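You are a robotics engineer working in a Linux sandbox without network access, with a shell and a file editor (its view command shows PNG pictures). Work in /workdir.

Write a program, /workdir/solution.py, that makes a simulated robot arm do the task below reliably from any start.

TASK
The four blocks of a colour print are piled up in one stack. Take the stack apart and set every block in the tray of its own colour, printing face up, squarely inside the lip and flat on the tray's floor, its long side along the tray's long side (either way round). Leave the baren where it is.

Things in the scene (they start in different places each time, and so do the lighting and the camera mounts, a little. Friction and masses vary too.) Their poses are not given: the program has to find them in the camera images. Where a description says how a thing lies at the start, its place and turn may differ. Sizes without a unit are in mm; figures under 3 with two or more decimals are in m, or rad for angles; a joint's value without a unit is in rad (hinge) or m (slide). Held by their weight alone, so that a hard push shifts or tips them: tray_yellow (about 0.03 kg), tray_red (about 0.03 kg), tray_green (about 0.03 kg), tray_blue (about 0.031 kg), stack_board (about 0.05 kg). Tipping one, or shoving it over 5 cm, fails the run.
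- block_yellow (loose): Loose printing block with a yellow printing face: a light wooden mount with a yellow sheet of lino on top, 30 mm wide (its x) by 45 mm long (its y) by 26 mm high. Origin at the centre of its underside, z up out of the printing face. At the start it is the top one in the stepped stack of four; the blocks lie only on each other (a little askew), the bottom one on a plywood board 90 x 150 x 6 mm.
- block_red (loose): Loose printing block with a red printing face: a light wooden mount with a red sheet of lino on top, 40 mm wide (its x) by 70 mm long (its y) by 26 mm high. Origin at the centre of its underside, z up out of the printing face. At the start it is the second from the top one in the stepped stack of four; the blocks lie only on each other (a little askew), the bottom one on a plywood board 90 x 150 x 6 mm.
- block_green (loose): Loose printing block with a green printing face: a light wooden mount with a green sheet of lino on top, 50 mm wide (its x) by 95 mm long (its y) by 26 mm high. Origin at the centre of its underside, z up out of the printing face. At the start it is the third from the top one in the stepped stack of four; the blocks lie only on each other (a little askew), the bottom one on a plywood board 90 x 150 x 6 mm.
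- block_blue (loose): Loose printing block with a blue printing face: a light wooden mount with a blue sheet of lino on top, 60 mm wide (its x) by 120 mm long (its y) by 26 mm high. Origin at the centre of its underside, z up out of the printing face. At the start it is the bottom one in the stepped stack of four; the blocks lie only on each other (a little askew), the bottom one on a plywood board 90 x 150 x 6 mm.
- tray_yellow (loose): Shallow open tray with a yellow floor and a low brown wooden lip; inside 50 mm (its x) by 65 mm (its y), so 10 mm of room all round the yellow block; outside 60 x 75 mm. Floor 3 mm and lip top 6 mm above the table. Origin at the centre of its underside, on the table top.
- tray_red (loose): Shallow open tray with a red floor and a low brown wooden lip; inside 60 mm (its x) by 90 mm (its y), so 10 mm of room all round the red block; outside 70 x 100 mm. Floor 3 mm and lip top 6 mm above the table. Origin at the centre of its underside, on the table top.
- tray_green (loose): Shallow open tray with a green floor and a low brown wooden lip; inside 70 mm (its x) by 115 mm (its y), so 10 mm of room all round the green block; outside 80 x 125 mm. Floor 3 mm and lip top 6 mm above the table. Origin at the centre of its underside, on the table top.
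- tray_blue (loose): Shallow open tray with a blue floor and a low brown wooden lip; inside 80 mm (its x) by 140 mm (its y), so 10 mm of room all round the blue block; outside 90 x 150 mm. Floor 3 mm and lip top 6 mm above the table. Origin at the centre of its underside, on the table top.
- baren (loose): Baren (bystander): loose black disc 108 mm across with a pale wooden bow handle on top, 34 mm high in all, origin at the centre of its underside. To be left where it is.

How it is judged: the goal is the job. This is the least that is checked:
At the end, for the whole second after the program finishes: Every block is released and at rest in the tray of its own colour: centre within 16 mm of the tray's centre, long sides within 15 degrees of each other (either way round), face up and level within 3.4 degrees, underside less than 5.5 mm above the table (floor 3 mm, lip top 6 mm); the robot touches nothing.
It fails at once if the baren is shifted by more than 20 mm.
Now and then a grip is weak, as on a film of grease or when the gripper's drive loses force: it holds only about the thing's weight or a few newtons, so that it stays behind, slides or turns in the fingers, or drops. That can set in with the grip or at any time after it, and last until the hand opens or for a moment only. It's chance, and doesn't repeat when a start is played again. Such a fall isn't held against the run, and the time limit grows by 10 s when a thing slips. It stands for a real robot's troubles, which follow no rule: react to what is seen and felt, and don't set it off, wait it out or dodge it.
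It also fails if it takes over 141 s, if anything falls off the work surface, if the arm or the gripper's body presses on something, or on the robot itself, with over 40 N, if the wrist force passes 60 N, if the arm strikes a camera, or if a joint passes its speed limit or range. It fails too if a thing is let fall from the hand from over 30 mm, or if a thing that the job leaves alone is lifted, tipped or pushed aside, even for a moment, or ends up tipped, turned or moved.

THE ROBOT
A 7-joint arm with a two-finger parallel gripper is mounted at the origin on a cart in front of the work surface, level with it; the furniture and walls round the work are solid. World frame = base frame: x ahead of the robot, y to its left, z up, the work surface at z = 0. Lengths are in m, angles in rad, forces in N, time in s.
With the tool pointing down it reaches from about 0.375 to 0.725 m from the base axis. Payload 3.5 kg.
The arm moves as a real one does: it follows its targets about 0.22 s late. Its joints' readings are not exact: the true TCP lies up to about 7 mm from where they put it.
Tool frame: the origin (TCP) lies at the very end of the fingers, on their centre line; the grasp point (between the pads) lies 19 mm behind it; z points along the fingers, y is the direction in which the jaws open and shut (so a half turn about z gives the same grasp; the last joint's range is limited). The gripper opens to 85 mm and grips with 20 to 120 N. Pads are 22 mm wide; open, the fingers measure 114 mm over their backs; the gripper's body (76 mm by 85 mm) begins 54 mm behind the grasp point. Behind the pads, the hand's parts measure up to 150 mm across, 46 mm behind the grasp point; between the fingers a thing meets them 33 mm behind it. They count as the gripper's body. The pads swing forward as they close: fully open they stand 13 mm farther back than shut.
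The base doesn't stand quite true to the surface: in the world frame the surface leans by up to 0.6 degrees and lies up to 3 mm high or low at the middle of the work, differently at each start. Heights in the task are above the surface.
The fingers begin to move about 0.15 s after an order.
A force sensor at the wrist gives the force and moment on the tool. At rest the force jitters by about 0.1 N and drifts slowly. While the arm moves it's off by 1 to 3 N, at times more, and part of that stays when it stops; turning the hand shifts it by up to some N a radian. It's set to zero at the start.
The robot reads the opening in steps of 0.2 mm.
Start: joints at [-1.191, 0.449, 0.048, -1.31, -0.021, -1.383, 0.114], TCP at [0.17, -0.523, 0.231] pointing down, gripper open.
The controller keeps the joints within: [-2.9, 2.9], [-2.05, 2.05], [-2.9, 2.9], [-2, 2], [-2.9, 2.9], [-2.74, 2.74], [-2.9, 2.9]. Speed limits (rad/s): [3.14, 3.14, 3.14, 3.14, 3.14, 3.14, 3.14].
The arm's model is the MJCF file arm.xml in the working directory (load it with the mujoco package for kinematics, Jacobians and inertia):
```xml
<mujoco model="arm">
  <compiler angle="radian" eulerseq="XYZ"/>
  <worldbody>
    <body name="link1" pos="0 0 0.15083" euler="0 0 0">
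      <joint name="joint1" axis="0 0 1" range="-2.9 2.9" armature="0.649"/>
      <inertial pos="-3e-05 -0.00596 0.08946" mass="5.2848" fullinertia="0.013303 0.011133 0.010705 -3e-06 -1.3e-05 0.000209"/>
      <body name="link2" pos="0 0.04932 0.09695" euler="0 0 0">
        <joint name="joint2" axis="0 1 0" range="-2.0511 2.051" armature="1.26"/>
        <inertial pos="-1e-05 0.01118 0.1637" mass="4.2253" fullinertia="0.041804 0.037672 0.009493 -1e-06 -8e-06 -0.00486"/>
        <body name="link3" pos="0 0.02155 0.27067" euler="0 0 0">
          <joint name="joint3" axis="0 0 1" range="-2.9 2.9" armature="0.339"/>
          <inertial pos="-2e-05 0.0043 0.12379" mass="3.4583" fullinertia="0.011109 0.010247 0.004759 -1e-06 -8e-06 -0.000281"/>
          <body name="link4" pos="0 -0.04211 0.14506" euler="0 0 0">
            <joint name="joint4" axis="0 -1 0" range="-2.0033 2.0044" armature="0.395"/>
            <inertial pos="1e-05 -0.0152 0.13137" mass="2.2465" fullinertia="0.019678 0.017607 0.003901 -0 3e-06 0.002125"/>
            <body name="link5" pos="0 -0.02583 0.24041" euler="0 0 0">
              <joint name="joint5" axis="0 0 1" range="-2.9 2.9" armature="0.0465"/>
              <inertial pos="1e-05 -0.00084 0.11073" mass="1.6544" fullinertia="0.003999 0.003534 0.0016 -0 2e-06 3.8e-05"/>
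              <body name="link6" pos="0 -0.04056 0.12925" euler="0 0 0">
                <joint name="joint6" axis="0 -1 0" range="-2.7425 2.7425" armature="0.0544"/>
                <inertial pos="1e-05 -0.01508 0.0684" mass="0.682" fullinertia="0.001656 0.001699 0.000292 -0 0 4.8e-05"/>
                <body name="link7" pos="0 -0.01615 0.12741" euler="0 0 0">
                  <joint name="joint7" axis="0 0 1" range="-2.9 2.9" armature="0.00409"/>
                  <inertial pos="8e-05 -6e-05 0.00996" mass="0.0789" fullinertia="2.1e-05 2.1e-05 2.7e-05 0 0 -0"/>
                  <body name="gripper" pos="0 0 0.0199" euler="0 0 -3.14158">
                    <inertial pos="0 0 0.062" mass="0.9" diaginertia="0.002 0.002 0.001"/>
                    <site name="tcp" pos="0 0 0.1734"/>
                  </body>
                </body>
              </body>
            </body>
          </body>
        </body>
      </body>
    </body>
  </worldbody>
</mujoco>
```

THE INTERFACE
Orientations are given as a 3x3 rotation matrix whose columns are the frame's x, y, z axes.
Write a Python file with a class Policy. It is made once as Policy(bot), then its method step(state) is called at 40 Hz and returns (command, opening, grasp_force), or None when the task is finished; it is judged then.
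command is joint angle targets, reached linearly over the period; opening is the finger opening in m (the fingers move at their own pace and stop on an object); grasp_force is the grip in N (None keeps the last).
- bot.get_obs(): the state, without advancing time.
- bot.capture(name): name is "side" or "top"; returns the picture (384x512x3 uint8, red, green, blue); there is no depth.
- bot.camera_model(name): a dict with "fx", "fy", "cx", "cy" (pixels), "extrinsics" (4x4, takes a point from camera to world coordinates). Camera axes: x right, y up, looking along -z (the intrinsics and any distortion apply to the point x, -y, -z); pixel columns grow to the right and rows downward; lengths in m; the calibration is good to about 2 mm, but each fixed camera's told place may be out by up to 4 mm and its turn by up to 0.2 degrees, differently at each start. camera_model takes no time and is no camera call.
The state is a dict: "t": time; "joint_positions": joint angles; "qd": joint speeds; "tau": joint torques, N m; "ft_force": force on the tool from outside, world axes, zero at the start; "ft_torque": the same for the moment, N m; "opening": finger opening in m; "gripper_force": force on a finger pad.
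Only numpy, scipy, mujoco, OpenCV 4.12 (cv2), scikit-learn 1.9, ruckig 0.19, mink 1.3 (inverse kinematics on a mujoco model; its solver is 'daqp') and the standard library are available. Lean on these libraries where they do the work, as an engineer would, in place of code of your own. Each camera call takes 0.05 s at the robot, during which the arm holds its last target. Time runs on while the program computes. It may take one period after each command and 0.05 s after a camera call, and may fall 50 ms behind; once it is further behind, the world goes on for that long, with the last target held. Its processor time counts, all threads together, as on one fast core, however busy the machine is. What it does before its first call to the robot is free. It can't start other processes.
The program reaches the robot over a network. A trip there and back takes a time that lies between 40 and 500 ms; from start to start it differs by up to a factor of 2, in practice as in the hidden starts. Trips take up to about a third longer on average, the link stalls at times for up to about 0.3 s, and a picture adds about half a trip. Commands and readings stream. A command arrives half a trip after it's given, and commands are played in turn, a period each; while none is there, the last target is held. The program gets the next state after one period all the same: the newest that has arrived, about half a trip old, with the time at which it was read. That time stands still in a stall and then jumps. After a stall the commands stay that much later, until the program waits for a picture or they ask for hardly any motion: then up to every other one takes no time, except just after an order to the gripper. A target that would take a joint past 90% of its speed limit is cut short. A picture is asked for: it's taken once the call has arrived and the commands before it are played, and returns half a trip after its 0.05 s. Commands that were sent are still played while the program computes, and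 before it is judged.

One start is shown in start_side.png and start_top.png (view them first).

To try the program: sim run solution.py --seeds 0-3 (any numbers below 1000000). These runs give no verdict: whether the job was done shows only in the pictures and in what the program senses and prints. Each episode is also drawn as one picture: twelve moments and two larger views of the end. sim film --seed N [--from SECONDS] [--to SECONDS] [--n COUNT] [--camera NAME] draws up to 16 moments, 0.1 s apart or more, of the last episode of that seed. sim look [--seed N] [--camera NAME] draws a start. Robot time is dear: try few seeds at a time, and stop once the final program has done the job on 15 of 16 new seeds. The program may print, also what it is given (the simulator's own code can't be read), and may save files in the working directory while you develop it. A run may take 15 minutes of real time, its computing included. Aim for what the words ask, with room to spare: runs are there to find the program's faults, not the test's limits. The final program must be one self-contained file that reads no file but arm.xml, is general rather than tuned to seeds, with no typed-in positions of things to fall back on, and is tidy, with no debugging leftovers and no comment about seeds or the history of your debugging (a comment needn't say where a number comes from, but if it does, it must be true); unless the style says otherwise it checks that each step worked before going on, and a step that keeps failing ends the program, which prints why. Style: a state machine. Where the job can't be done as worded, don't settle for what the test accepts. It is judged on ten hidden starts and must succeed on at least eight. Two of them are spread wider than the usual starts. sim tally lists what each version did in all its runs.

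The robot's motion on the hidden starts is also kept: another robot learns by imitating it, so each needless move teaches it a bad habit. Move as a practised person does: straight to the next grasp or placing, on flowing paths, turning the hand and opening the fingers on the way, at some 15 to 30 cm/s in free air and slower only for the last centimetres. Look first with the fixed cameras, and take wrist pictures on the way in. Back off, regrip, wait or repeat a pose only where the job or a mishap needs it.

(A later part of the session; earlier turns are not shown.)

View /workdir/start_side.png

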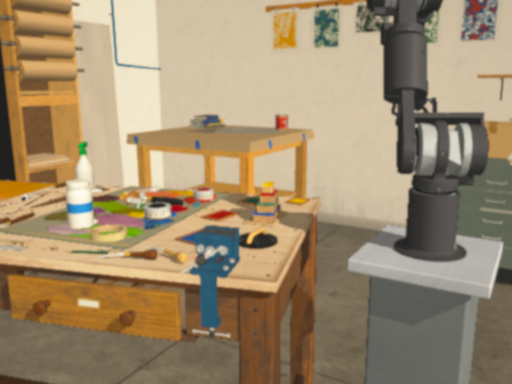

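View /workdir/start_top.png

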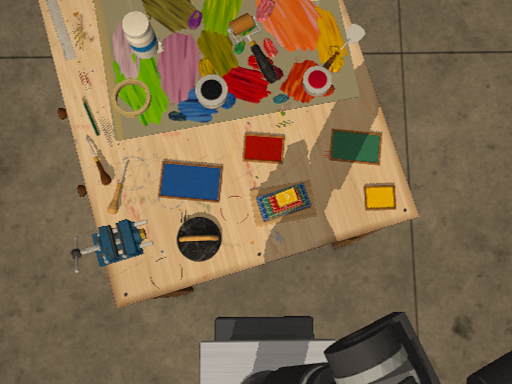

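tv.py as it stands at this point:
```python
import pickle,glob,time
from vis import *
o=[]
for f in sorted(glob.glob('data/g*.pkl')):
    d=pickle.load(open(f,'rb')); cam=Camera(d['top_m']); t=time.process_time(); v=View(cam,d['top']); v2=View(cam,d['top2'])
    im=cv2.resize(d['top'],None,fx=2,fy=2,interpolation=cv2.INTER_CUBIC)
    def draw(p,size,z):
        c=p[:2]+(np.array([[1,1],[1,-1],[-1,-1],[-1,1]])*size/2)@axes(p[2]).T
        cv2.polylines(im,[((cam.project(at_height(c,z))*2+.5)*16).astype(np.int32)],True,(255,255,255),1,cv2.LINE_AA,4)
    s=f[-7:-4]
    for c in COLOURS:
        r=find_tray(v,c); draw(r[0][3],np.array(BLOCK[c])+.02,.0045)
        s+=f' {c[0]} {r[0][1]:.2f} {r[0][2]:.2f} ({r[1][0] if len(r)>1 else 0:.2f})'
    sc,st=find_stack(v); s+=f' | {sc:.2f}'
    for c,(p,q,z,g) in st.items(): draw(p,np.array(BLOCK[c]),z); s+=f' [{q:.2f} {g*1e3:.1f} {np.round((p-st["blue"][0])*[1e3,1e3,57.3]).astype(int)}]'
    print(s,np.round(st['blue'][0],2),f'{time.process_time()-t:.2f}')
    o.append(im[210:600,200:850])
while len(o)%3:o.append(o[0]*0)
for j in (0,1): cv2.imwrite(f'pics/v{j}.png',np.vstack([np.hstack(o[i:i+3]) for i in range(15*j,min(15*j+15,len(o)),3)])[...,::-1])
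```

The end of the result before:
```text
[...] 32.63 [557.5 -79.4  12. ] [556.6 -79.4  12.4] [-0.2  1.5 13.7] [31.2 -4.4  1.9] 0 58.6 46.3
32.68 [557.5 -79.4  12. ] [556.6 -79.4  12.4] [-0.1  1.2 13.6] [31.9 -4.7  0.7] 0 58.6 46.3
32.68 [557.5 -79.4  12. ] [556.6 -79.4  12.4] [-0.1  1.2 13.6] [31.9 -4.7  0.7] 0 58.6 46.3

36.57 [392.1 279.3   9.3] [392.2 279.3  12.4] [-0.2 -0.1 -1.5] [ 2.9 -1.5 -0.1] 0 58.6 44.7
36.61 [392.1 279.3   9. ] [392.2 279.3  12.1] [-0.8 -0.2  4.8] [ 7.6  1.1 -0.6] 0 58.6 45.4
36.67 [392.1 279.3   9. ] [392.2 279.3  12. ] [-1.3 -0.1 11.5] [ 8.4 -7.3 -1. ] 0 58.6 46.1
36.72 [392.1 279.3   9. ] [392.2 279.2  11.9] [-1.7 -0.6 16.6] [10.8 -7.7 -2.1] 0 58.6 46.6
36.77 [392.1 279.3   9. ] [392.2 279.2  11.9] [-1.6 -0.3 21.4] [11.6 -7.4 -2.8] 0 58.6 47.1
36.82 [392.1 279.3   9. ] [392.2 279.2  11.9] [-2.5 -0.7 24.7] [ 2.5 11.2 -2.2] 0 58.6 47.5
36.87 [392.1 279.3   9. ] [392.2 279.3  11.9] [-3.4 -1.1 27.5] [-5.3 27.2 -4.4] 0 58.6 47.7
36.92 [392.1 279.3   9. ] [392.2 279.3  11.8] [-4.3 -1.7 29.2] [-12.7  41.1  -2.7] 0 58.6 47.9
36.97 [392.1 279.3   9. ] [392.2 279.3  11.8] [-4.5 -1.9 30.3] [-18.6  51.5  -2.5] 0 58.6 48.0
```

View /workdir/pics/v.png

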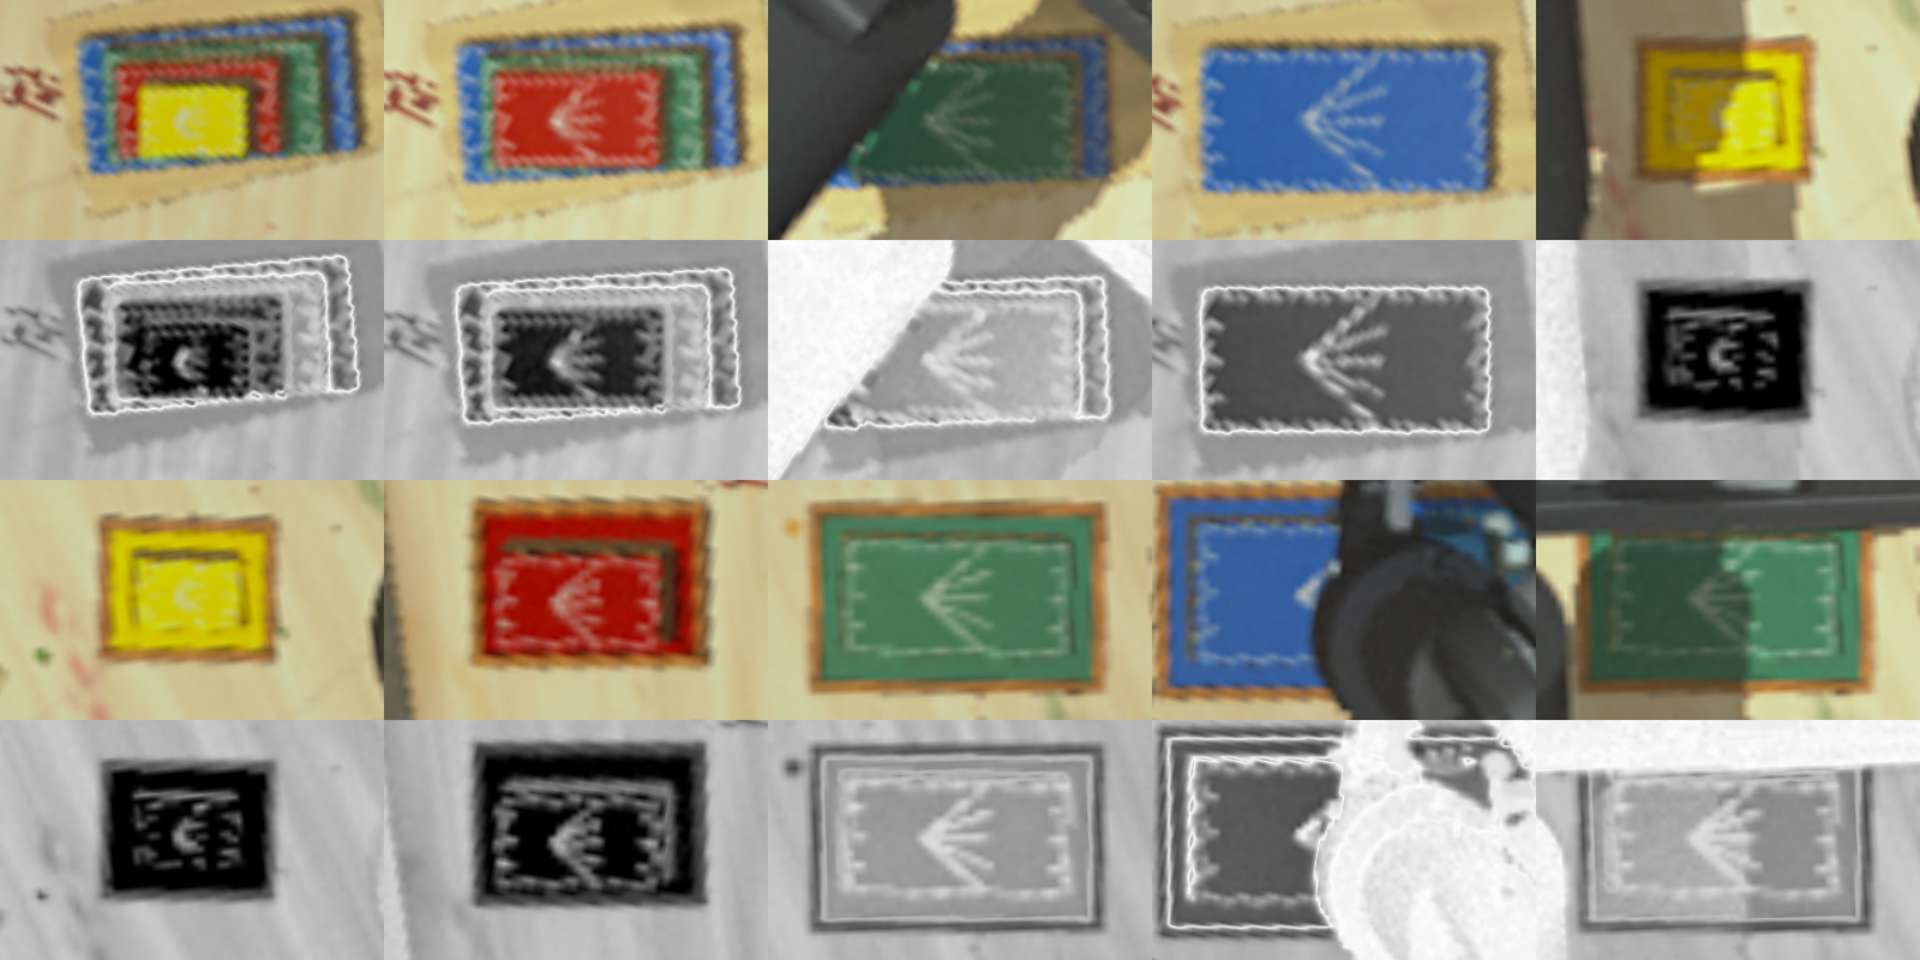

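```bash
cd /workdir; cat > solution.py <<'E'
"""Unstack four printing blocks and set each in the tray of its own colour.

The top camera locates trays and blocks by fitting rectangles of known size.
A state machine (class Policy) then moves the blocks one by one.  Further
pictures are taken while the fingers shut or open; they refresh the next block's
pose, check the blocks already set and measure the offset between camera and arm.

A flat pose is (x, y, yaw), yaw being the direction of the thing's short side.
A hand pose is (x, y, z, yaw), yaw being the direction in which the jaws move.
"""
from collections import deque
from dataclasses import dataclass
from enum import Enum, auto

import cv2
import mink
import mujoco
import numpy as np
from ruckig import InputParameter, Ruckig, Trajectory
from scipy import fft
from scipy.optimize import least_squares, minimize

cv2.setNumThreads(1)

# ---------------------------------------------------------------- the things

BLOCK_SIZE = {  # from the top of the stack down
    "yellow": np.array([0.030, 0.045]),
    "red": np.array([0.040, 0.070]),
    "green": np.array([0.050, 0.095]),
    "blue": np.array([0.060, 0.120]),
}
BLOCK_HEIGHT = 0.026
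LINO_THICKNESS = 0.004
BOARD_HEIGHT = 0.006
FLOOR_HEIGHT = 0.003
LIP_HEIGHT = 0.006
LIP_WIDTH = 0.005
TRAY_ROOM = 0.010
BAREN_HEIGHT = 0.034

# ---------------------------------------------------------------- the robot

PERIOD = 0.025
MAX_OPENING = 0.085
GRIP_FORCE = 20.0
MIN_RADIUS = 0.375
MAX_RADIUS = 0.725
WRIST_RANGE = 2.7
HAND_RADIUS = 0.065
TIP_CLEARANCE = 0.011  # finger tips above the underside of a gripped block
CREEP_SPEED = 0.010
CREEP_LEAD = 0.003  # how far the target may run ahead of the hand; bounds the contact force
MAX_TRIES = 5


class GiveUp(Exception):
    """A step has failed for good; the message says why."""


# ---------------------------------------------------------------- geometry

def axes(yaw):
    """Columns: the directions of a rectangle's short and long side."""
    c, s = np.cos(yaw), np.sin(yaw)
    return np.array([[c, -s], [s, c]])


def nearest_turn(yaw, reference):
    """The yaw, give or take half turns, that is nearest to the reference."""
    return reference + (yaw - reference + np.pi / 2) % np.pi - np.pi / 2


def to_world(pose, points):
    return pose[:2] + points @ axes(pose[2]).T


def at_height(xy, z):
    return np.concatenate([xy, np.full(xy.shape[:-1] + (1,), z)], axis=-1)


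def corners(pose, size):
    return to_world(pose, np.array([[1, 1], [1, -1], [-1, -1], [-1, 1]]) * size / 2)


def outside(xy, pose, size):
    """How far points lie outside a rectangle (negative inside)."""
    beyond = np.abs((xy - pose[:2]) @ axes(pose[2])) - size / 2
    return np.maximum(beyond[..., 0], beyond[..., 1])


def outline(size):
    """Points along the sides of a centred rectangle, and their outward normals."""
    points, normals = [], []
    for side in (0, 1):
        along = np.arange(0, size[1 - side] - 0.005, 0.002)
        along = np.outer(along - along.mean(), np.eye(2)[1 - side])
        for normal in (np.eye(2)[side], -np.eye(2)[side]):
            points.append(along + normal * size[side] / 2)
            normals.append(np.tile(normal, (len(along), 1)))
    return np.vstack(points), np.vstack(normals)


def ramp(x, width):
    """A soft 'x > 0'."""
    return np.clip(0.5 + x / width, 0, 1)


# ---------------------------------------------------------------- vision

HUES = {  # hue range in degrees and least saturation, after white balance
    "yellow": (39, 75, 0.70),
    "red": (-20, 16, 0.45),
    "green": (100, 175, 0.20),
    "blue": (190, 245, 0.28),
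    "lip": (17, 38, 0.48),
}
CHANNELS = {"yellow": (2, 0), "red": (2, 0), "green": (0, 1), "blue": (0, 2)}  # weak, strong
BENCH_RGB = np.array([0.78, 0.725, 0.55])
BORDER_SCALE = 0.90  # the pale border carved in a printing face, as a share of the face
CELL = 0.003
ALL_YAWS = np.radians(np.arange(-90, 90, 6))
NEAR_YAWS = np.radians(np.arange(-15, 16, 3))


def grid(centre, half_x, half_y):
    xs, ys = (CELL * np.arange(-round(h / CELL), round(h / CELL) + 1) for h in (half_x, half_y))
    return centre[:2] + np.stack(np.meshgrid(xs, ys, indexing="ij"), axis=-1)


WORKSPACE = grid(np.array([0.52, 0.0]), 0.28, 0.47)


class Camera:
    def __init__(self, model):
        extrinsics = np.asarray(model["extrinsics"])
        self.position = extrinsics[:3, 3]
        self.rotation = extrinsics[:3, :3] * [1, -1, -1]
        self.focal = np.array([model["fx"], model["fy"]])
        self.centre = np.array([model["cx"], model["cy"]])

    def project(self, points):
        local = (points - self.position) @ self.rotation
        return local[..., :2] / local[..., 2:] * self.focal + self.centre

    def sample(self, image, xy, z):
        """The image's values at a 2-D array of points on the level z."""
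        pixels = self.project(at_height(xy, z)).astype(np.float32)
        return cv2.remap(image, pixels, None, cv2.INTER_LINEAR)


def white_balance(camera, image):
    """Channel gains that give the bench, which fills most of the reach, its standard colour."""
    colours = camera.sample(image, grid(np.array([0.52, 0.0]), 0.1, 0.27), 0.0)
    return (BENCH_RGB / np.median(colours.reshape(-1, 3), axis=0)).astype(np.float32)


def colour_map(rgb, name):
    """How much each pixel is of the named colour, 0 to 1."""
    hue, saturation, value = cv2.split(cv2.cvtColor(rgb, cv2.COLOR_RGB2HSV))
    hue = (hue + 60) % 360 - 60
    low, high, least = HUES[name]
    return (ramp(hue - low, 6) * ramp(high - hue, 6)
            * ramp(saturation - least, 0.15) * ramp(value - 0.08, 0.05))


def bench_map(rgb):
    """How much each pixel is bare, lit bench."""
    hue, saturation, value = cv2.split(cv2.cvtColor(rgb, cv2.COLOR_RGB2HSV))
    return (ramp(hue - 25, 6) * ramp(70 - hue, 6) * ramp(0.5 - saturation, 0.1)
            * ramp(saturation - 0.12, 0.1) * ramp(value - 0.45, 0.2))


def carving_map(rgb, colour):
    """Thin pale marks on lino of the given colour."""
    weak, strong = (np.ascontiguousarray(rgb[..., i]) for i in CHANNELS[colour])
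    kernel = np.ones((4, 4), np.uint8)[:3, :3]
    paler = cv2.morphologyEx(weak, cv2.MORPH_TOPHAT, kernel)
    darker = cv2.morphologyEx(strong, cv2.MORPH_BLACKHAT, kernel)
    marks = np.clip((paler - darker) / (strong + 0.05) / 0.15 - 0.15, 0, 1)
    return marks * ramp(cv2.blur(colour_map(rgb, colour), (3, 3)) - 0.4, 0.3)


def search(cells, layers, size, yaws, allowed=True):
    """Slide a rectangle over maps laid out on the cells; returns (score, pose), best first.

    A layer (map, inner, outer) scores the map's mean over the band that lies between
    these two distances outside the rectangle.  There is one result for each yaw.
    """
    reach = np.hypot(*size) / 2 + 0.012
    stamp = grid(np.zeros(2), reach, reach)
    half = len(stamp) // 2
    rows, columns = cells.shape[:2]
    shape = [fft.next_fast_len(n + half, real=True) for n in (rows, columns)]
    spectra = [fft.rfft2(values, shape) for values, _, _ in layers]
    results = []
    for yaw in yaws:
        distance = outside(stamp, np.array([0, 0, yaw]), size).astype(np.float32)
        total = 0
        for spectrum, (_, inner, outer) in zip(spectra, layers):
            band = ramp(distance - inner, CELL) * ramp(outer - distance, CELL)
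            total = total + spectrum * fft.rfft2(band / band.sum(), shape)
        score = fft.irfft2(total, shape)[half:half + rows, half:half + columns]
        score = np.where(allowed, score, -np.inf)
        best = np.unravel_index(score.argmax(), score.shape)
        results.append((score[best], np.r_[cells[best], yaw]))
    return sorted(results, key=lambda result: -result[0])


class View:
    """One white-balanced picture of the top camera, and the fits made on it."""

    def __init__(self, camera, rgb):
        self.camera = camera
        self.rgb = rgb

    def sample(self, xy, z):
        return self.camera.sample(self.rgb, xy, z)

    def fit_edges(self, colour, pose, size, z, lipped=False):
        """Refine a coloured rectangle's pose; returns it and the share of its outline seen."""
        points, normals = outline(size)
        lever = (points[:, 0] * normals[:, 1] - points[:, 1] * normals[:, 0]) / size[1]
        design = np.c_[normals, lever, np.ones(len(points))]  # shift, turn, bleed of the colour
        prior = np.diag([0.1, 0.1, 0.1, 2.0])
        rows = np.arange(len(points))
        for reach in (0.006, 0.004, 0.004):
            steps = np.arange(-reach, reach + 1e-6, 0.0005)
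            rays = points[:, None] + steps[:, None] * normals[:, None]
            rgb = self.sample(to_world(pose, rays), z)
            ink = colour_map(rgb, colour) > 0.5
            ends = ink[:, :-1] & ~ink[:, 1:]
            edge = steps[-2 - ends[:, ::-1].argmax(axis=1)] + 0.00025
            found = ends.any(axis=1) & ~ink[:, -1]
            if lipped:
                found &= (colour_map(rgb, "lip") * (steps > edge[rows, None])).max(axis=1) > 0.5
            if found.sum() < 10:
                return pose, 0.0
            matrix = np.r_[design[found], prior]
            wanted = np.r_[edge[found] * 1e3, np.zeros(4)]
            fit = least_squares(lambda x: matrix @ x - wanted, np.zeros(4), lambda x: matrix,
                                loss="cauchy", f_scale=0.8, ftol=1e-3)
            change = fit.x / 1e3
            pose = np.r_[to_world(pose, change[:2]), pose[2] + change[2] / size[1]]
        return pose, np.sum(np.abs(fit.fun[:-4]) < 1.5) / len(points)

    def fit_tray(self, colour, pose):
        inside = BLOCK_SIZE[colour] + 2 * TRAY_ROOM
        return self.fit_edges(colour, pose, inside, (FLOOR_HEIGHT + LIP_HEIGHT) / 2, lipped=True)

    def find_tray(self, colour, stack):
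        """A coloured floor within a brown lip, which may be partly hidden."""
        rgb = self.sample(WORKSPACE, FLOOR_HEIGHT)
        ink = colour_map(rgb, colour)
        layers = [(0.5 * ink - 2 * bench_map(rgb), -1, -0.001),
                  (0.5 * ink, -0.005, 0),
                  (colour_map(rgb, "lip") - 0.3 * ink, 0, LIP_WIDTH)]
        off_stack = outside(WORKSPACE, stack, BLOCK_SIZE["blue"]) > 0.025
        results = search(WORKSPACE, layers, BLOCK_SIZE[colour] + 2 * TRAY_ROOM, ALL_YAWS, off_stack)
        fits = [(score, *self.fit_tray(colour, pose)) for score, pose in results[:5]]
        return max(fits, key=lambda fit: fit[0] + fit[2])[1:]

    def find_stack(self, bases):
        """The place where all four colours lie one above the other."""
        score = 1.0
        for colour, size in BLOCK_SIZE.items():
            ink = colour_map(self.sample(WORKSPACE, bases[colour] + BLOCK_HEIGHT), colour)
            on_top = bases[colour] == max(bases.values())
            window = int(size[0 if on_top else 1] / CELL) | 1
            share = cv2.blur(ink, (window, window))
            score = score * (share if on_top else np.minimum(share, 0.06))
        return WORKSPACE[np.unravel_index(score.argmax(), score.shape)]

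    def fit_block(self, colour, centre, yaws, base, spread):
        """A block near the given centre, told by its colour from what is around it."""
        size, z = BLOCK_SIZE[colour], base + BLOCK_HEIGHT - LINO_THICKNESS / 2
        half = size[1] / 2 + spread + 0.015
        cells = grid(centre, half, half)
        ink = colour_map(self.sample(cells, z), colour)
        near = np.linalg.norm(cells - centre[:2], axis=-1) < spread
        layers = [(ink, -1, 0), (ink, -0.006, 0), (-ink, 0.001, 0.007)]
        return self.fit_edges(colour, search(cells, layers, size, yaws, near)[0][1], size, z)

    def find_face(self, colour, cells, yaws, base):
        """A printing face, told by its carved border, so also on a floor of its own colour.

        Returns the pose and how strongly the border stands out.
        """
        size, z = BLOCK_SIZE[colour] * BORDER_SCALE, base + BLOCK_HEIGHT
        carving = carving_map(self.rgb, colour)
        marks = self.camera.sample(carving, cells, z)
        rgb = self.sample(cells, z)
        layers = [(2 * marks, -0.002, 0.002), (-marks, 0.004, 0.009),
                  (0.5 * colour_map(rgb, colour) - bench_map(rgb), -1, 0)]
        start = search(cells, layers, size, yaws)[0][1]
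        smooth = cv2.GaussianBlur(carving, (0, 0), 0.6)
        border = outline(size)[0][None]
        scale = np.array([0.002, 0.002, 0.04])

        def cost(x):
            return -self.camera.sample(smooth, to_world(start + x * scale, border), z).mean()

        fit = minimize(cost, np.zeros(3), method="Nelder-Mead",
                       options={"initial_simplex": np.r_[np.zeros((1, 3)), np.eye(3)],
                                "xatol": 0.1, "fatol": 1e-3})
        return start + fit.x * scale, -fit.fun


class HandEye:
    """Kalman estimate of where the camera sees the hand, less where the joints put it."""

    def __init__(self):
        self.offset = np.zeros(2)
        self.covariance = np.eye(2) * 0.005 ** 2

    def update(self, matrix, measured, noise):
        """Take in a measurement of matrix @ offset."""
        self.covariance += np.eye(2) * 0.001 ** 2
        spread = matrix @ self.covariance @ matrix.T + np.eye(len(matrix)) * noise ** 2
        gain = self.covariance @ matrix.T @ np.linalg.inv(spread)
        self.offset = self.offset + gain @ (measured - matrix @ self.offset)
        self.covariance -= gain @ matrix @ self.covariance


# ---------------------------------------------------------------- motion

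def pad_setback(opening):
    """How far the finger tips stand behind the TCP: 0 when shut, 13 mm when fully open."""
    return 0.013 * (opening / MAX_OPENING) ** 2.7


def profile(distance, speed, acceleration, end_speed=0.0):
    """Distance covered after each period of a jerk-limited move that starts at rest."""
    request = InputParameter(1)
    request.current_position = [0.0]
    request.target_position = [max(distance, 1e-6)]
    request.target_velocity = [end_speed]
    request.max_velocity = [speed]
    request.max_acceleration = [acceleration]
    request.max_jerk = [6 * acceleration]
    trajectory = Trajectory(1)
    Ruckig(1).calculate(request, trajectory)
    times = np.arange(0, trajectory.duration + PERIOD, PERIOD).clip(max=trajectory.duration)
    return np.array([trajectory.at_time(t)[0][0] for t in times])


def plan_arch(start, goal, least_height):
    """Hand poses, one a period: a rise, a crossing and a descent, overlapped into one arch.

    least_height(xy) gives the height the hand must keep at points of the crossing.
    """
    length = np.linalg.norm(goal[:2] - start[:2])
    share = profile(max(length, 0.17 * abs(goal[3] - start[3])), 0.28, 0.8)
    share /= share[-1]
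    track = start + np.outer(share, goal - start)
    radius = np.linalg.norm(track[:, :2], axis=1, keepdims=True)
    bow = max(min(MIN_RADIUS, radius[0, 0], radius[-1, 0]) - radius.min(), 0)
    track[:, :2] *= 1 + 1.2 * bow * np.sin(np.pi * share)[:, None] / radius

    floor = least_height(track[:, :2])
    peak = max(floor.max() + 0.012, start[2], goal[2])
    rise = start[2] + profile(peak - start[2], 0.2, 0.9)
    fall = peak - ease_down(peak - goal[2])
    count = np.arange(len(track))
    under_way, short_of_goal = share * length > 0.001, (1 - share) * length > 0.001
    cross_at = np.max((np.searchsorted(rise, floor) - count)[under_way], initial=0)
    below_after = np.searchsorted(-fall, -floor)
    fall_at = np.max((cross_at + count - below_after + 1)[short_of_goal], initial=len(rise) - 6)
    fall_at = max(fall_at, cross_at + len(track) - len(fall), 0)

    ticks = np.arange(max(fall_at + len(fall), len(rise)))
    path = track.take(ticks - cross_at, axis=0, mode="clip")
    path[:, 2] = rise.take(ticks, mode="clip") + fall.take(ticks - fall_at, mode="clip") - peak
    return path


def ease_down(distance):
    """Like profile(), but slow over the last centimetres."""
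    slow = 0.012
    if distance < 2 * slow:
        return profile(distance, 0.05, 0.3)
    fast = profile(distance - slow, 0.17, 0.6, end_speed=0.05)[:-1]
    rest = distance - fast[-1]
    time = np.linspace(0, 1, round(2 * rest / 0.05 / PERIOD) + 1)[1:]
    return np.r_[fast, fast[-1] + rest * time * (2 - time)]


class Arm:
    """Kinematics of the arm with its tool pointing down."""

    LINKS = (("link2", "link4", 0.075), ("link4", "link4", 0.105), ("link4", "link6", 0.060),
             ("link6", "link6", 0.075), ("link6", "gripper", 0.055))  # capsules: ends and radius

    def __init__(self):
        self.model = mujoco.MjModel.from_xml_path("arm.xml")
        self.data = mujoco.MjData(self.model)
        self.configuration = mink.Configuration(self.model)
        self.limits = [mink.ConfigurationLimit(self.model, min_distance_from_limits=0.03)]
        self.tool_task = mink.FrameTask("tcp", "site", position_cost=1.0, orientation_cost=0.3)
        self.elbow_task = mink.PostureTask(self.model, cost=[0, 0, 0.02, 0, 0, 0, 0], gain=0.02)
        self.elbow_task.set_target(np.zeros(7))

    def hand_pose(self, joints):
        self.data.qpos[:] = joints
        mujoco.mj_kinematics(self.model, self.data)
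        tcp = self.data.site("tcp")
        jaw = tcp.xmat.reshape(3, 3)[:, 1]
        return np.r_[tcp.xpos, np.arctan2(jaw[1], jaw[0])]

    def solve(self, pose, joints, iterations=2):
        c, s = np.cos(pose[3]), np.sin(pose[3])
        rotation = mink.SO3.from_matrix(np.array([[-s, c, 0], [c, s, 0], [0, 0, -1.0]]))
        self.tool_task.set_target(mink.SE3.from_rotation_and_translation(rotation, pose[:3]))
        self.configuration.update(joints)
        for _ in range(iterations):
            velocity = mink.solve_ik(self.configuration, [self.tool_task, self.elbow_task], PERIOD,
                                     "daqp", damping=1e-5, limits=self.limits)
            self.configuration.integrate_inplace(velocity, PERIOD)
        return self.configuration.q

    def hides(self, joints, eye, points):
        """Whether the arm stands between the eye and any of the points."""
        tcp = self.hand_pose(joints)[:3]
        capsules = [(self.data.body(a).xpos, self.data.body(b).xpos, r) for a, b, r in self.LINKS]
        capsules.append((self.data.body("gripper").xpos, tcp + [0, 0, 0.04], HAND_RADIUS))
        rays = (points - eye) / np.linalg.norm(points - eye, axis=1, keepdims=True)
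        for a, b, radius in capsules:
            centres = np.linspace(a, b, 10) - eye
            if np.linalg.norm(np.cross(centres[:, None], rays), axis=-1).min() < radius:
                return True
        return False


# ---------------------------------------------------------------- the state machine

class State(Enum):
    SURVEY = auto()    # find the stack and the trays
    CHOOSE = auto()    # pick the next block to move
    REACH = auto()     # bring the open fingers round it
    GRIP = auto()
    CARRY = auto()     # to just above its tray's floor
    SET_DOWN = auto()  # lower it until it is felt to touch
    RELEASE = auto()
    RECOVER = auto()   # find a block that was missed or lost
    INSPECT = auto()   # withdraw and check the blocks not yet seen in their trays
    DONE = auto()


class Status(Enum):
    TO_MOVE = auto()
    RELEASED = auto()
    CHECKED = auto()


@dataclass
class Block:
    colour: str
    pose: np.ndarray
    base: float  # height of its underside
    tray: np.ndarray = None
    status: Status = Status.TO_MOVE
    tries: int = 0
    landing: tuple = None  # (matrix, point): it was set down at point + matrix @ hand-eye offset

    @property
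    def size(self):
        return BLOCK_SIZE[self.colour]

    @property
    def top(self):
        return self.base + BLOCK_HEIGHT

    @property
    def grip_height(self):
        """The TCP's height above the block's underside."""
        return TIP_CLEARANCE - pad_setback(self.size[0])

    def footprint(self, margin=0.0):
        points = corners(self.pose, self.size + 2 * margin)
        return at_height(np.vstack([points, self.pose[:2]]), self.top)

    def sits_well(self):
        """Whether it lies squarely in its tray, clear of the lip all round."""
        gap = -outside(corners(self.pose, self.size), self.tray, self.size + 2 * TRAY_ROOM).max()
        skew = abs(nearest_turn(self.pose[2], self.tray[2]) - self.tray[2])
        return gap > 0.002 and skew < np.radians(8)


class Policy:
    """Each state is a generator that yields once a period and returns the next state."""

    def __init__(self, bot):
        self.arm = Arm()
        self.hand_eye = HandEye()
        self.bot = bot
        self.camera = Camera(bot.camera_model("top"))
        self.reading = bot.get_obs()
        self.joints = np.array(self.reading["joint_positions"])
        self.home = self.arm.hand_pose(self.joints)
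        self.target = self.home.copy()
        self.velocity = np.zeros(4)
        self.opening = MAX_OPENING
        self.upward_forces = deque([0.0], maxlen=24)
        self.gains = None
        self.blocks = []
        self.block = None
        self.machine = self.run()

    def step(self, state):
        self.reading = state
        self.upward_forces.append(state["ft_force"][2])
        if not next(self.machine, False):
            return None
        return self.joints, self.opening, GRIP_FORCE

    def run(self):
        handlers = {
            State.SURVEY: self.survey, State.CHOOSE: self.choose, State.REACH: self.reach,
            State.GRIP: self.grip, State.CARRY: self.carry, State.SET_DOWN: self.set_down,
            State.RELEASE: self.release, State.RECOVER: self.recover, State.INSPECT: self.inspect,
        }
        state = State.SURVEY
        try:
            while state is not State.DONE:
                outcome = handlers[state]()
                state = outcome if isinstance(outcome, State) else (yield from outcome)
            print("Done: all four blocks are in their trays.")
        except GiveUp as reason:
            print(f"Stopped in {state.name}: {reason}.")

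    # ------------------------------------------------------------ states

    def survey(self):
        bases = {colour: BOARD_HEIGHT + level * BLOCK_HEIGHT
                 for level, colour in enumerate(reversed(BLOCK_SIZE))}
        for _ in range(3):
            view = self.take_view()
            pose, yaws, self.blocks, seen = view.find_stack(bases), ALL_YAWS, [], {}
            for colour in BLOCK_SIZE:
                pose, seen[f"{colour} block"] = view.fit_block(colour, pose, yaws, bases[colour], 0.014)
                yaws = pose[2] + NEAR_YAWS
                self.blocks.append(Block(colour, pose, bases[colour]))
            for block in self.blocks:
                block.tray, seen[f"{block.colour} tray"] = view.find_tray(block.colour, pose)
            missing = [name for name, share in seen.items() if share < 0.2]
            if not missing:
                return State.CHOOSE
        raise GiveUp("cannot find the " + ", ".join(missing))

    def choose(self):
        waiting = [block for block in self.blocks if block.status is Status.TO_MOVE]
        if not waiting:
            return State.INSPECT
        self.block = max(waiting, key=lambda block: block.base)
        self.block.tries += 1
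        if self.block.tries > MAX_TRIES:
            raise GiveUp(f"the {self.block.colour} block is not in its tray after {MAX_TRIES} tries")
        return State.REACH

    def reach(self):
        block = self.block
        goal = np.r_[block.pose[:2] - self.hand_eye.offset, block.base + block.grip_height,
                     self.grasp_yaw()]
        if not MIN_RADIUS - 0.04 < np.linalg.norm(goal[:2]) < MAX_RADIUS + 0.04:
            raise GiveUp(f"the {block.colour} block lies out of reach")
        start_height = self.target[2]
        for pose in self.arch_to(goal):
            if pose[2] > start_height + 0.03 or pose[2] < start_height - 0.001:
                self.opening = min(block.size[0] + 0.034, MAX_OPENING)
            if self.push() > 8:
                break
            yield self.aim(pose)
        else:
            if (yield from self.settle(force_limit=8)):
                return State.GRIP
        print(f"The fingers met something on the way to the {block.colour} block.")
        yield from self.back_off()
        return State.RECOVER

    def grip(self):
        block = self.block
        self.opening = 0.0
        yield True
        self.look()
        yield from self.wait_until(lambda: self.reading["gripper_force"] > GRIP_FORCE / 2, 1.2)
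        if abs(self.reading["opening"] - block.size[0]) > 0.005:
            print(f"The fingers did not close on the {block.colour} block's sides.")
            yield from self.let_go()
            return State.RECOVER
        return State.CARRY

    def carry(self):
        block = self.block
        yaw = nearest_turn(block.tray[2], self.target[3])
        # The jaws centre the block across its width; along its length it stays as it lay.
        lengthwise = np.outer(axes(yaw)[:, 1], axes(self.target[3])[:, 1])
        in_hand = lengthwise @ (block.pose[:2] - self.target[:2])
        matrix = np.eye(2) - lengthwise
        xy = block.tray[:2] - in_hand - matrix @ self.hand_eye.offset
        block.landing = matrix, xy + in_hand
        goal = np.r_[xy, FLOOR_HEIGHT + block.grip_height + 0.004, yaw]
        for pose in self.arch_to(goal, load=block):
            if not self.holding():
                return (yield from self.lose())
            if self.velocity[2] < 0 and np.linalg.norm(self.hand()[:2] - xy) < 0.01 and self.push() > 6:
                yield self.aim(np.r_[xy, self.hand()[2], yaw])
                break
            yield self.aim(pose)
        return State.SET_DOWN

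    def set_down(self):
        block = self.block
        expected = FLOOR_HEIGHT + block.grip_height
        free_force = self.upward_forces[-1] - self.push()
        deadline = self.reading["t"] + 8
        while self.reading["t"] < deadline:
            height = self.hand()[2]
            if not self.holding():
                return (yield from self.lose())
            # A block that has turned in the fingers touches early and is pressed level.
            enough = 3 if height < expected + 0.007 else 10
            if self.upward_forces[-1] - free_force > enough or height < expected - 0.008:
                break
            z = min(max(self.target[2] - CREEP_SPEED * PERIOD, height - CREEP_LEAD), self.target[2])
            yield self.aim(np.r_[self.target[:2], z, self.target[3]])
        self.aim(np.r_[self.target[:2], self.hand()[2], self.target[3]])
        return State.RELEASE

    def release(self):
        block = self.block
        block.pose, block.base, block.status = block.tray.copy(), FLOOR_HEIGHT, Status.RELEASED
        yield from self.let_go(look=True)
        return State.CHOOSE

    def recover(self):
        block = self.block
        block.landing = None
        for vantage in (self.vantage([block], margin=0.04), self.home):
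            yield from self.withdraw(vantage)
            view = self.take_view()
            self.refit_trays(view)
            if self.relocate(view, block):
                self.look(view)
                return State.CHOOSE
        raise GiveUp(f"cannot find the {block.colour} block lying face up")

    def inspect(self):
        unchecked = [block for block in self.blocks if block.status is Status.RELEASED]
        yield from self.withdraw(self.vantage(unchecked, margin=TRAY_ROOM))
        view = self.take_view()
        self.look(view)
        for block in unchecked:
            if block.status is Status.RELEASED and not self.relocate(view, block):
                print(f"The {block.colour} block was set down in its tray but cannot be made out there.")
                block.status = Status.CHECKED
        done = all(block.status is Status.CHECKED for block in self.blocks)
        return State.DONE if done else State.CHOOSE

    # ------------------------------------------------------------ looking

    def take_view(self):
        image = self.bot.capture("top").astype(np.float32)
        if self.gains is None:
            self.gains = white_balance(self.camera, image)
        return View(self.camera, image * self.gains)

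    def in_sight(self, block, joints, margin=0.0):
        return not self.arm.hides(joints, self.camera.position, block.footprint(margin))

    def look(self, view=None):
        """Check the blocks just set down and refresh the next one, where the arm hides nothing."""
        waiting = [block for block in self.blocks if block.status is Status.TO_MOVE]
        released = [block for block in self.blocks if block.status is Status.RELEASED]
        for block in released + sorted(waiting, key=lambda block: block.base)[-1:]:
            if not self.in_sight(block, self.joints):
                continue
            view = view or self.take_view()
            if block.status is Status.RELEASED:
                self.check(view, block)
            elif block.base >= BOARD_HEIGHT:
                pose, seen = view.fit_block(block.colour, block.pose, block.pose[2] + NEAR_YAWS,
                                            block.base, 0.02)
                if seen > 0.6:
                    block.pose = pose

    def check(self, view, block):
        half = block.size[1] / 2 + 0.03
        pose, strength = view.find_face(block.colour, grid(block.tray, half, half),
                                        block.tray[2] + NEAR_YAWS, FLOOR_HEIGHT)
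        if strength < 0.1:
            return
        block.pose = pose
        matrix, point = block.landing
        if np.linalg.norm(pose[:2] - point - matrix @ self.hand_eye.offset) < 0.016:
            self.hand_eye.update(matrix, pose[:2] - point, noise=0.0015)
        block.status = Status.CHECKED if block.sits_well() else Status.TO_MOVE
        if block.status is Status.TO_MOVE:
            print(f"The {block.colour} block is not squarely in its tray.")

    def refit_trays(self, view):
        for block in self.blocks:
            pose, seen = view.fit_tray(block.colour, block.tray)
            if seen > 0.6:
                block.tray = pose

    def relocate(self, view, block):
        """Search the whole bench for a block; returns whether it was found."""
        pose, strength = view.find_face(block.colour, WORKSPACE, ALL_YAWS, FLOOR_HEIGHT)
        if strength < 0.1:
            return False
        block.pose, block.base = pose, FLOOR_HEIGHT
        block.status = Status.CHECKED if block.sits_well() else Status.TO_MOVE
        return True

    def vantage(self, blocks, margin):
        """The nearest raised hand pose that leaves the blocks in the camera's sight."""
        radius = np.clip(np.linalg.norm(self.target[:2]), 0.42, 0.6)
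        bearing = np.arctan2(self.target[1], self.target[0])
        height = max(block.top for block in self.blocks) + 0.06
        joints = {1: self.joints, -1: self.joints}
        for swing in np.arange(0.15, 1.5, 0.1):
            for side in joints:
                if abs(bearing + side * swing) > 1.0:
                    continue
                pose = np.r_[radius * axes(bearing + side * swing)[:, 0], height,
                             self.target[3] + side * swing]
                joints[side] = self.arm.solve(pose, joints[side], iterations=3)
                if all(self.in_sight(block, joints[side], margin) for block in blocks):
                    return pose
        return self.home

    # ------------------------------------------------------------ feeling

    def hand(self):
        return self.arm.hand_pose(self.reading["joint_positions"])

    def push(self):
        """Upward force on the tool, above what the sensor has read of late."""
        return self.upward_forces[-1] - np.median(self.upward_forces)

    def holding(self):
        return self.reading["opening"] > self.block.size[0] - 0.006

    # ------------------------------------------------------------ moving

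    def aim(self, pose):
        self.velocity = (pose - self.target) / PERIOD
        self.target = pose
        self.joints = self.arm.solve(pose, self.joints)
        return True

    def wrist_angle(self, xy, yaw):
        """Roughly the last joint's angle with the hand over xy at this yaw."""
        swing = np.arctan2(xy[1], xy[0]) - np.arctan2(self.target[1], self.target[0])
        return self.joints[6] + swing - (yaw - self.target[3])

    def grasp_yaw(self):
        """Of the equal grasps, the nearest that keeps the wrist in range for the work to come."""
        def cost(yaw):
            total = abs(yaw - self.target[3])
            for block in self.blocks:
                for pose in (block.pose, block.tray) if block.status is Status.TO_MOVE else ():
                    if abs(self.wrist_angle(pose, nearest_turn(pose[2], yaw))) > WRIST_RANGE:
                        total += 100 if block is self.block else 4
            return total

        return min(nearest_turn(self.block.pose[2], self.target[3]) + np.pi * np.arange(-1, 2), key=cost)

    def arch_to(self, goal, load=None):
        """A path to the goal that clears the blocks, the lips and, wherever it lies, the baren."""
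        start = self.target
        hang = load.grip_height if load else 0.0
        radius = max(HAND_RADIUS, load.size[1] / 2 + 0.01 if load else 0)

        def least_height(xy):
            from_ends = np.minimum(*(np.linalg.norm(xy - end[:2], axis=1) for end in (start, goal)))
            height = np.where(from_ends > 0.015, BAREN_HEIGHT, LIP_HEIGHT + 0.004)
            for block in self.blocks:
                if block is not load:
                    near = outside(xy, block.pose, block.size) < radius
                    height = np.maximum(height, near * block.top)
            return height + hang + 0.010

        return plan_arch(start, goal, least_height)

    def withdraw(self, goal):
        goal = np.r_[goal[:3], nearest_turn(goal[3], self.target[3])]
        if abs(self.wrist_angle(goal, goal[3])) > WRIST_RANGE:
            goal[3] += np.pi * np.sign(self.wrist_angle(goal, goal[3]))
        for pose in self.arch_to(goal):
            yield self.aim(pose)
        yield from self.wait_until(lambda: np.linalg.norm(self.hand()[:3] - goal[:3]) < 0.015, 1.0)

    def wait_until(self, condition, timeout):
        """Hold the target until the condition is met; returns whether it was."""
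        for _ in range(round(timeout / PERIOD)):
            if condition():
                return True
            yield True
        return False

    def settle(self, force_limit):
        """Let the hand catch up with its target; returns False if it meets something."""
        def blocked():
            return self.push() > force_limit

        def arrived():
            return np.linalg.norm(self.hand()[:3] - self.target[:3]) < 0.004

        return (yield from self.wait_until(lambda: arrived() or blocked(), 1.5)) and not blocked()

    def back_off(self):
        yield self.aim(np.r_[self.hand()[:3] + [0, 0, 0.003], self.target[3]])

    def let_go(self, look=False):
        held = self.reading["opening"]
        self.opening = min(max(held, self.block.size[0]) + 0.018, MAX_OPENING)
        yield True
        if look:
            self.look()
        wide = min(held + 0.004, MAX_OPENING - 0.002)
        if not (yield from self.wait_until(lambda: self.reading["opening"] > wide, 2.0)):
            raise GiveUp("the fingers do not open")

    def lose(self):
        """Note where the block left the fingers, and brake."""
        block = self.block
        print(f"The {block.colour} block slipped out of the fingers.")
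        block.pose = np.r_[self.hand()[:2], block.pose[2]]
        velocity = self.velocity.copy()
        velocity[2] = max(velocity[2], 0)
        for share in np.linspace(1, 0, 10):
            yield self.aim(self.target + velocity * share * PERIOD)
        return State.RECOVER
E
cat > dev.py <<'E'
import sys,os,pickle,time; sys.path.insert(0,'/workdir')
import numpy as np, solution as S
np.set_printoptions(precision=1,suppress=True,linewidth=200)
class Bot:
    def __init__(s,b,p): s.b=b; s.p=p
    def __getattr__(s,n): return getattr(s.b,n)
    def capture(s,n):
        im=s.b.capture(n); p=s.p
        p.pics.append(dict(cam=n,im=im,q=p.joints.copy(),t=p.reading['t'],state=p.name,target=p.target.copy(),cur=p.block and p.block.colour,blocks=[dict(vars(b)) for b in p.blocks])); return im
class Policy(S.Policy):
    def __init__(s,bot):
        s.pics=[];s.log=[];s.name='';s.notes=[]
        for n in 'survey choose reach grip carry set_down release recover inspect'.split(): setattr(s,n,s.wrap(n,getattr(s,n)))
        super().__init__(Bot(bot,s)); s.path=f'data/r{len([f for f in os.listdir("data") if f[0]=="r"]):03d}.pkl'; print(s.path); s.save()
    def wrap(s,n,f):
        def g():
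            if n=='carry' and s.block.tries==1 and s.block.colour=='yellow' and not hasattr(S,'side_shift'): s.bot.capture('side')
            if n=='survey' and not hasattr(S,'side_shift'): s.bot.capture('side')
            s.name=n
            if n=='release': s.notes.append(f"{s.block.colour[0]}:{(s.hand()[2]-S.FLOOR_HEIGHT-s.block.grip_height)*1e3:.1f}")
            if n in('recover',): s.save()
            return f()
        return g
    def check(s,v,b):
        super().check(v,b); d=(b.pose[:2]-b.tray[:2])@S.axes(b.tray[2])
        print(f'  {s.reading["t"]:.1f} check',b.colour,b.status.name,d*1e3,f'{np.degrees(b.pose[2]-b.tray[2]):.1f}','E',s.hand_eye.offset*1e3)
    def save(s): pickle.dump(dict(log=s.log,pics=s.pics,top_m=s.bot.camera_model('top'),side_m=s.bot.camera_model('side')),open(s.path,'wb'))
    def step(s,st):
        r=super().step(st)
        s.log.append(dict(st,cmd=s.target.copy(),tcp=s.hand(),oc=s.opening,state=s.name,cur=s.block and s.block.colour))
        if r is None: print('  touch',s.notes); s.save()
        return r
E
cat > tv.py <<'E'
import pickle,glob,time,sys
from solution import *
np.set_printoptions(precision=2,suppress=True,linewidth=200)
for f in sorted(glob.glob('data/g*.pkl')):
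    d=pickle.load(open(f,'rb')); cam=Camera(d['top_m']); t=time.process_time(); im=d['top'].astype(np.float32); v=View(cam,im*white_balance(cam,im))
    bases={c:.006+.026*i for i,c in enumerate(reversed(BLOCK_SIZE))}
    p=v.find_stack(bases); y=ALL_YAWS; s=f[-7:-4]; P=[]
    for c in BLOCK_SIZE: p,q=v.fit_block(c,p,y,bases[c],.014); y=p[2]+NEAR_YAWS; P.append((p,q))
    for a,q in P: s+=f' [{q:.2f} {np.round((a-p)*[1e3,1e3,57.3]).astype(int)}]'
    for c in BLOCK_SIZE: a,q=v.find_tray(c,p); s+=f' {c[0]} {q:.2f} {a}'
    print(s,f'{time.process_time()-t:.2f}')
E
python3 tv.py
```

```text
g00 [0.98 [-1 -2  2]] [0.98 [ 1 -2  1]] [0.68 [-2  0  1]] [0.83 [0 0 0]] y 1.00 [0.57 0.13 0.18] r 1.00 [ 0.62 -0.03 -0.04] g 1.00 [ 0.62 -0.2   0.01] b 1.00 [ 0.46  0.04 -0.02] 0.81
g01 [0.92 [-2 -2  5]] [0.70 [-2 -2  4]] [0.86 [-1 -2  1]] [0.89 [0 0 0]] y 1.00 [ 0.45 -0.2  -0.2 ] r 1.00 [ 0.56 -0.02  0.09] g 1.00 [ 0.44  0.04 -0.2 ] b 1.00 [ 0.59 -0.19 -0.13] 0.72
g02 [0.88 [2 4 2]] [0.73 [ 0  4 -1]] [0.75 [2 2 1]] [0.72 [0 0 0]] y 0.69 [0.4  0.27 0.04] r 1.00 [ 0.49 -0.23 -0.13] g 1.00 [0.48 0.   0.01] b 1.00 [ 0.62 -0.02  0.18] 0.73
g03 [0.98 [0 3 8]] [0.75 [2 0 4]] [0.72 [2 1 1]] [0.72 [0 0 0]] y 1.00 [ 0.46  0.02 -0.16] r 1.00 [ 0.48  0.26 -0.18] g 1.00 [ 0.58  0.06 -0.14] b 0.83 [0.35 0.25 0.05] 0.71
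g04 [0.95 [-2  1 -8]] [0.76 [-3  2 -6]] [0.84 [-3  1 -3]] [0.85 [0 0 0]] y 1.00 [ 0.54  0.19 -0.09] r 1.00 [ 0.59 -0.02 -0.19] g 1.00 [ 0.49 -0.   -0.11] b 1.00 [ 0.5  -0.2   0.13] 0.75
g05 [0.89 [2 4 2]] [0.77 [2 2 1]] [0.58 [3 1 4]] [0.72 [0 0 0]] y 1.00 [ 0.59 -0.22 -0.17] r 1.00 [ 0.46  0.15 -0.13] g 1.00 [ 0.42 -0.02 -0.02] b 0.77 [ 0.33  0.27 -0.06] 0.86
g06 [0.76 [4 0 7]] [0.76 [2 2 3]] [0.50 [3 0 4]] [0.50 [0 0 0]] y 0.84 [ 0.34  0.29 -0.05] r 1.00 [ 0.5  -0.12 -0.07] g 1.00 [ 0.61 -0.06  0.14] b 1.00 [0.59 0.16 0.12] 0.70
g07 [0.80 [-6 -3 -1]] [0.79 [-4 -5 -6]] [0.70 [-3 -3 -2]] [0.75 [0 0 0]] y 1.00 [ 0.67 -0.23 -0.11] r 0.73 [0.39 0.27 0.13] g 1.00 [ 0.56  0.22 -0.09] b 1.00 [ 0.45 -0.01  0.02] 0.68
g08 [0.85 [-3 -3 -4]] [0.86 [-1 -3 -6]] [0.72 [ 1  0 -3]] [0.76 [0 0 0]] y 0.99 [ 0.58 -0.15  0.11] r 1.00 [0.45 0.17 0.16] g 1.00 [ 0.59 -0.   -0.18] b 1.00 [0.57 0.2  0.11] 0.67
g09 [0.95 [-5 -1  4]] [0.94 [-1 -3  0]] [0.65 [ 0 -3 -4]] [0.76 [0 0 0]] y 1.00 [0.45 0.18 0.11] r 1.00 [ 0.55  0.26 -0.05] g 1.00 [ 0.48 -0.21 -0.1 ] b 1.00 [ 0.61 -0.01 -0.03] 0.86
g10 [0.88 [-3  0 -5]] [0.75 [-2 -2 -3]] [0.77 [-2  1 -2]] [0.79 [0 0 0]] y 1.00 [ 0.52  0.09 -0.14] r 1.00 [ 0.65 -0.22  0.13] g 1.00 [ 0.41  0.1  -0.07] b 0.67 [0.39 0.28 0.17] 0.74
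g11 [0.97 [-4 -5  2]] [0.76 [-3 -2  3]] [0.77 [ 0 -3 -1]] [0.81 [0 0 0]] y 1.00 [ 0.59  0.18 -0.19] r 1.00 [ 0.36  0.22 -0.15] g 1.00 [ 0.64 -0.21  0.  ] b 1.00 [0.46 0.08 0.12] 0.76
g12 [0.97 [  2  -3 -10]] [0.77 [ 2 -2 -7]] [0.69 [ 2  2 -3]] [0.73 [0 0 0]] y 1.00 [ 0.36  0.24 -0.13] r 1.00 [ 0.5  -0.25 -0.16] g 1.00 [0.44 0.   0.02] b 1.00 [ 0.62 -0.17 -0.02] 0.66
g13 [0.85 [ 4 -1  0]] [0.76 [ 3 -1  0]] [0.73 [ 2  0 -4]] [0.71 [0 0 0]] y 1.00 [ 0.5  -0.27 -0.1 ] r 1.00 [ 0.54  0.26 -0.2 ] g 1.00 [ 0.63 -0.23  0.12] b 0.68 [ 0.37  0.29 -0.03] 0.68
g14 [0.76 [-4  2  0]] [0.67 [-2  4  0]] [0.69 [1 3 2]] [0.70 [0 0 0]] y 1.00 [0.45 0.01 0.15] r 1.00 [0.57 0.   0.09] g 0.75 [ 0.37  0.27 -0.17] b 1.00 [ 0.53 -0.21  0.01] 0.70
g15 [0.62 [-1 -5 -1]] [0.82 [ 0 -4 -6]] [0.63 [ 3 -3 -1]] [0.67 [0 0 0]] y 1.00 [ 0.53  0.26 -0.18] r 1.00 [ 0.47  0.06 -0.06] g 0.86 [0.36 0.26 0.14] b 1.00 [ 0.62 -0.01  0.15] 0.70
g16 [0.92 [5 3 3]] [0.76 [4 4 1]] [0.60 [ 1  2 -3]] [0.63 [0 0 0]] y 1.00 [ 0.45 -0.2  -0.07] r 1.00 [ 0.61 -0.05  0.14] g 1.00 [0.53 0.21 0.08] b 1.00 [ 0.59 -0.23  0.2 ] 0.70
g17 [0.88 [3 1 0]] [0.72 [4 0 3]] [0.61 [3 0 1]] [0.67 [0 0 0]] y 1.00 [ 0.61  0.01 -0.06] r 0.94 [0.35 0.24 0.05] g 1.00 [ 0.5  -0.19  0.04] b 1.00 [ 0.49  0.03 -0.19] 0.68
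g18 [0.97 [ 4 -1 -8]] [0.75 [ 3  1 -5]] [0.71 [ 2 -1 -2]] [0.72 [0 0 0]] y 0.99 [ 0.64 -0.15 -0.17] r 1.00 [0.44 0.18 0.03] g 1.00 [ 0.62 -0.    0.09] b 1.00 [ 0.47  0.01 -0.19] 0.73
g19 [0.92 [-1 -5  3]] [0.89 [-1 -3  3]] [0.77 [-2 -3  0]] [0.98 [0 0 0]] y 1.00 [ 0.57 -0.14 -0.18] r 1.00 [ 0.42 -0.03  0.01] g 1.00 [ 0.38  0.21 -0.03] b 1.00 [0.52 0.17 0.05] 0.75
g20 [0.68 [-1  1  6]] [0.46 [1 0 4]] [0.47 [ 1 -2  1]] [0.44 [0 0 0]] y 1.00 [0.57 0.18 0.  ] r 1.00 [ 0.6  -0.02  0.2 ] g 0.99 [ 0.64 -0.21 -0.09] b 0.83 [0.34 0.24 0.13] 0.88
g21 [0.80 [-4 -3  6]] [0.75 [-2  0  2]] [0.68 [-1  2  0]] [0.64 [0 0 0]] y 0.62 [ 0.35  0.32 -0.17] r 1.00 [ 0.43  0.12 -0.16] g 1.00 [0.56 0.12 0.07] b 1.00 [ 0.65 -0.21  0.08] 0.83
g22 [0.77 [ 2 -1  4]] [0.75 [ 2 -2  0]] [0.53 [ 1 -2  3]] [0.72 [0 0 0]] y 1.00 [ 0.46 -0.26  0.06] r 1.00 [0.58 0.25 0.13] g 1.00 [ 0.47  0.11 -0.18] b 1.00 [ 0.59 -0.24  0.12] 0.92
g23 [0.94 [-1  0 -3]] [0.75 [-2  2 -3]] [0.92 [ 0  3 -2]] [0.74 [0 0 0]] y 0.98 [ 0.62  0.   -0.15] r 1.00 [ 0.59  0.19 -0.11] g 1.00 [ 0.47 -0.22 -0.06] b 0.90 [ 0.45  0.24 -0.05] 0.72
g24 [0.94 [ 3 -6 -7]] [0.76 [ 1 -4 -5]] [0.60 [ 2 -3 -2]] [0.58 [0 0 0]] y 1.00 [ 0.52 -0.27  0.01] r 1.00 [ 0.58  0.15 -0.17] g 1.00 [ 0.43  0.1  -0.03] b 1.00 [ 0.64 -0.2   0.04] 0.78
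g25 [0.82 [ 0 -3 -5]] [0.62 [-1  1 -8]] [0.71 [ 2  2 -4]] [0.60 [0 0 0]] y 1.00 [ 0.54  0.07 -0.05] r 1.00 [ 0.59 -0.06  0.12] g 1.00 [0.56 0.22 0.17] b 1.00 [ 0.55 -0.23  0.02] 0.95
```

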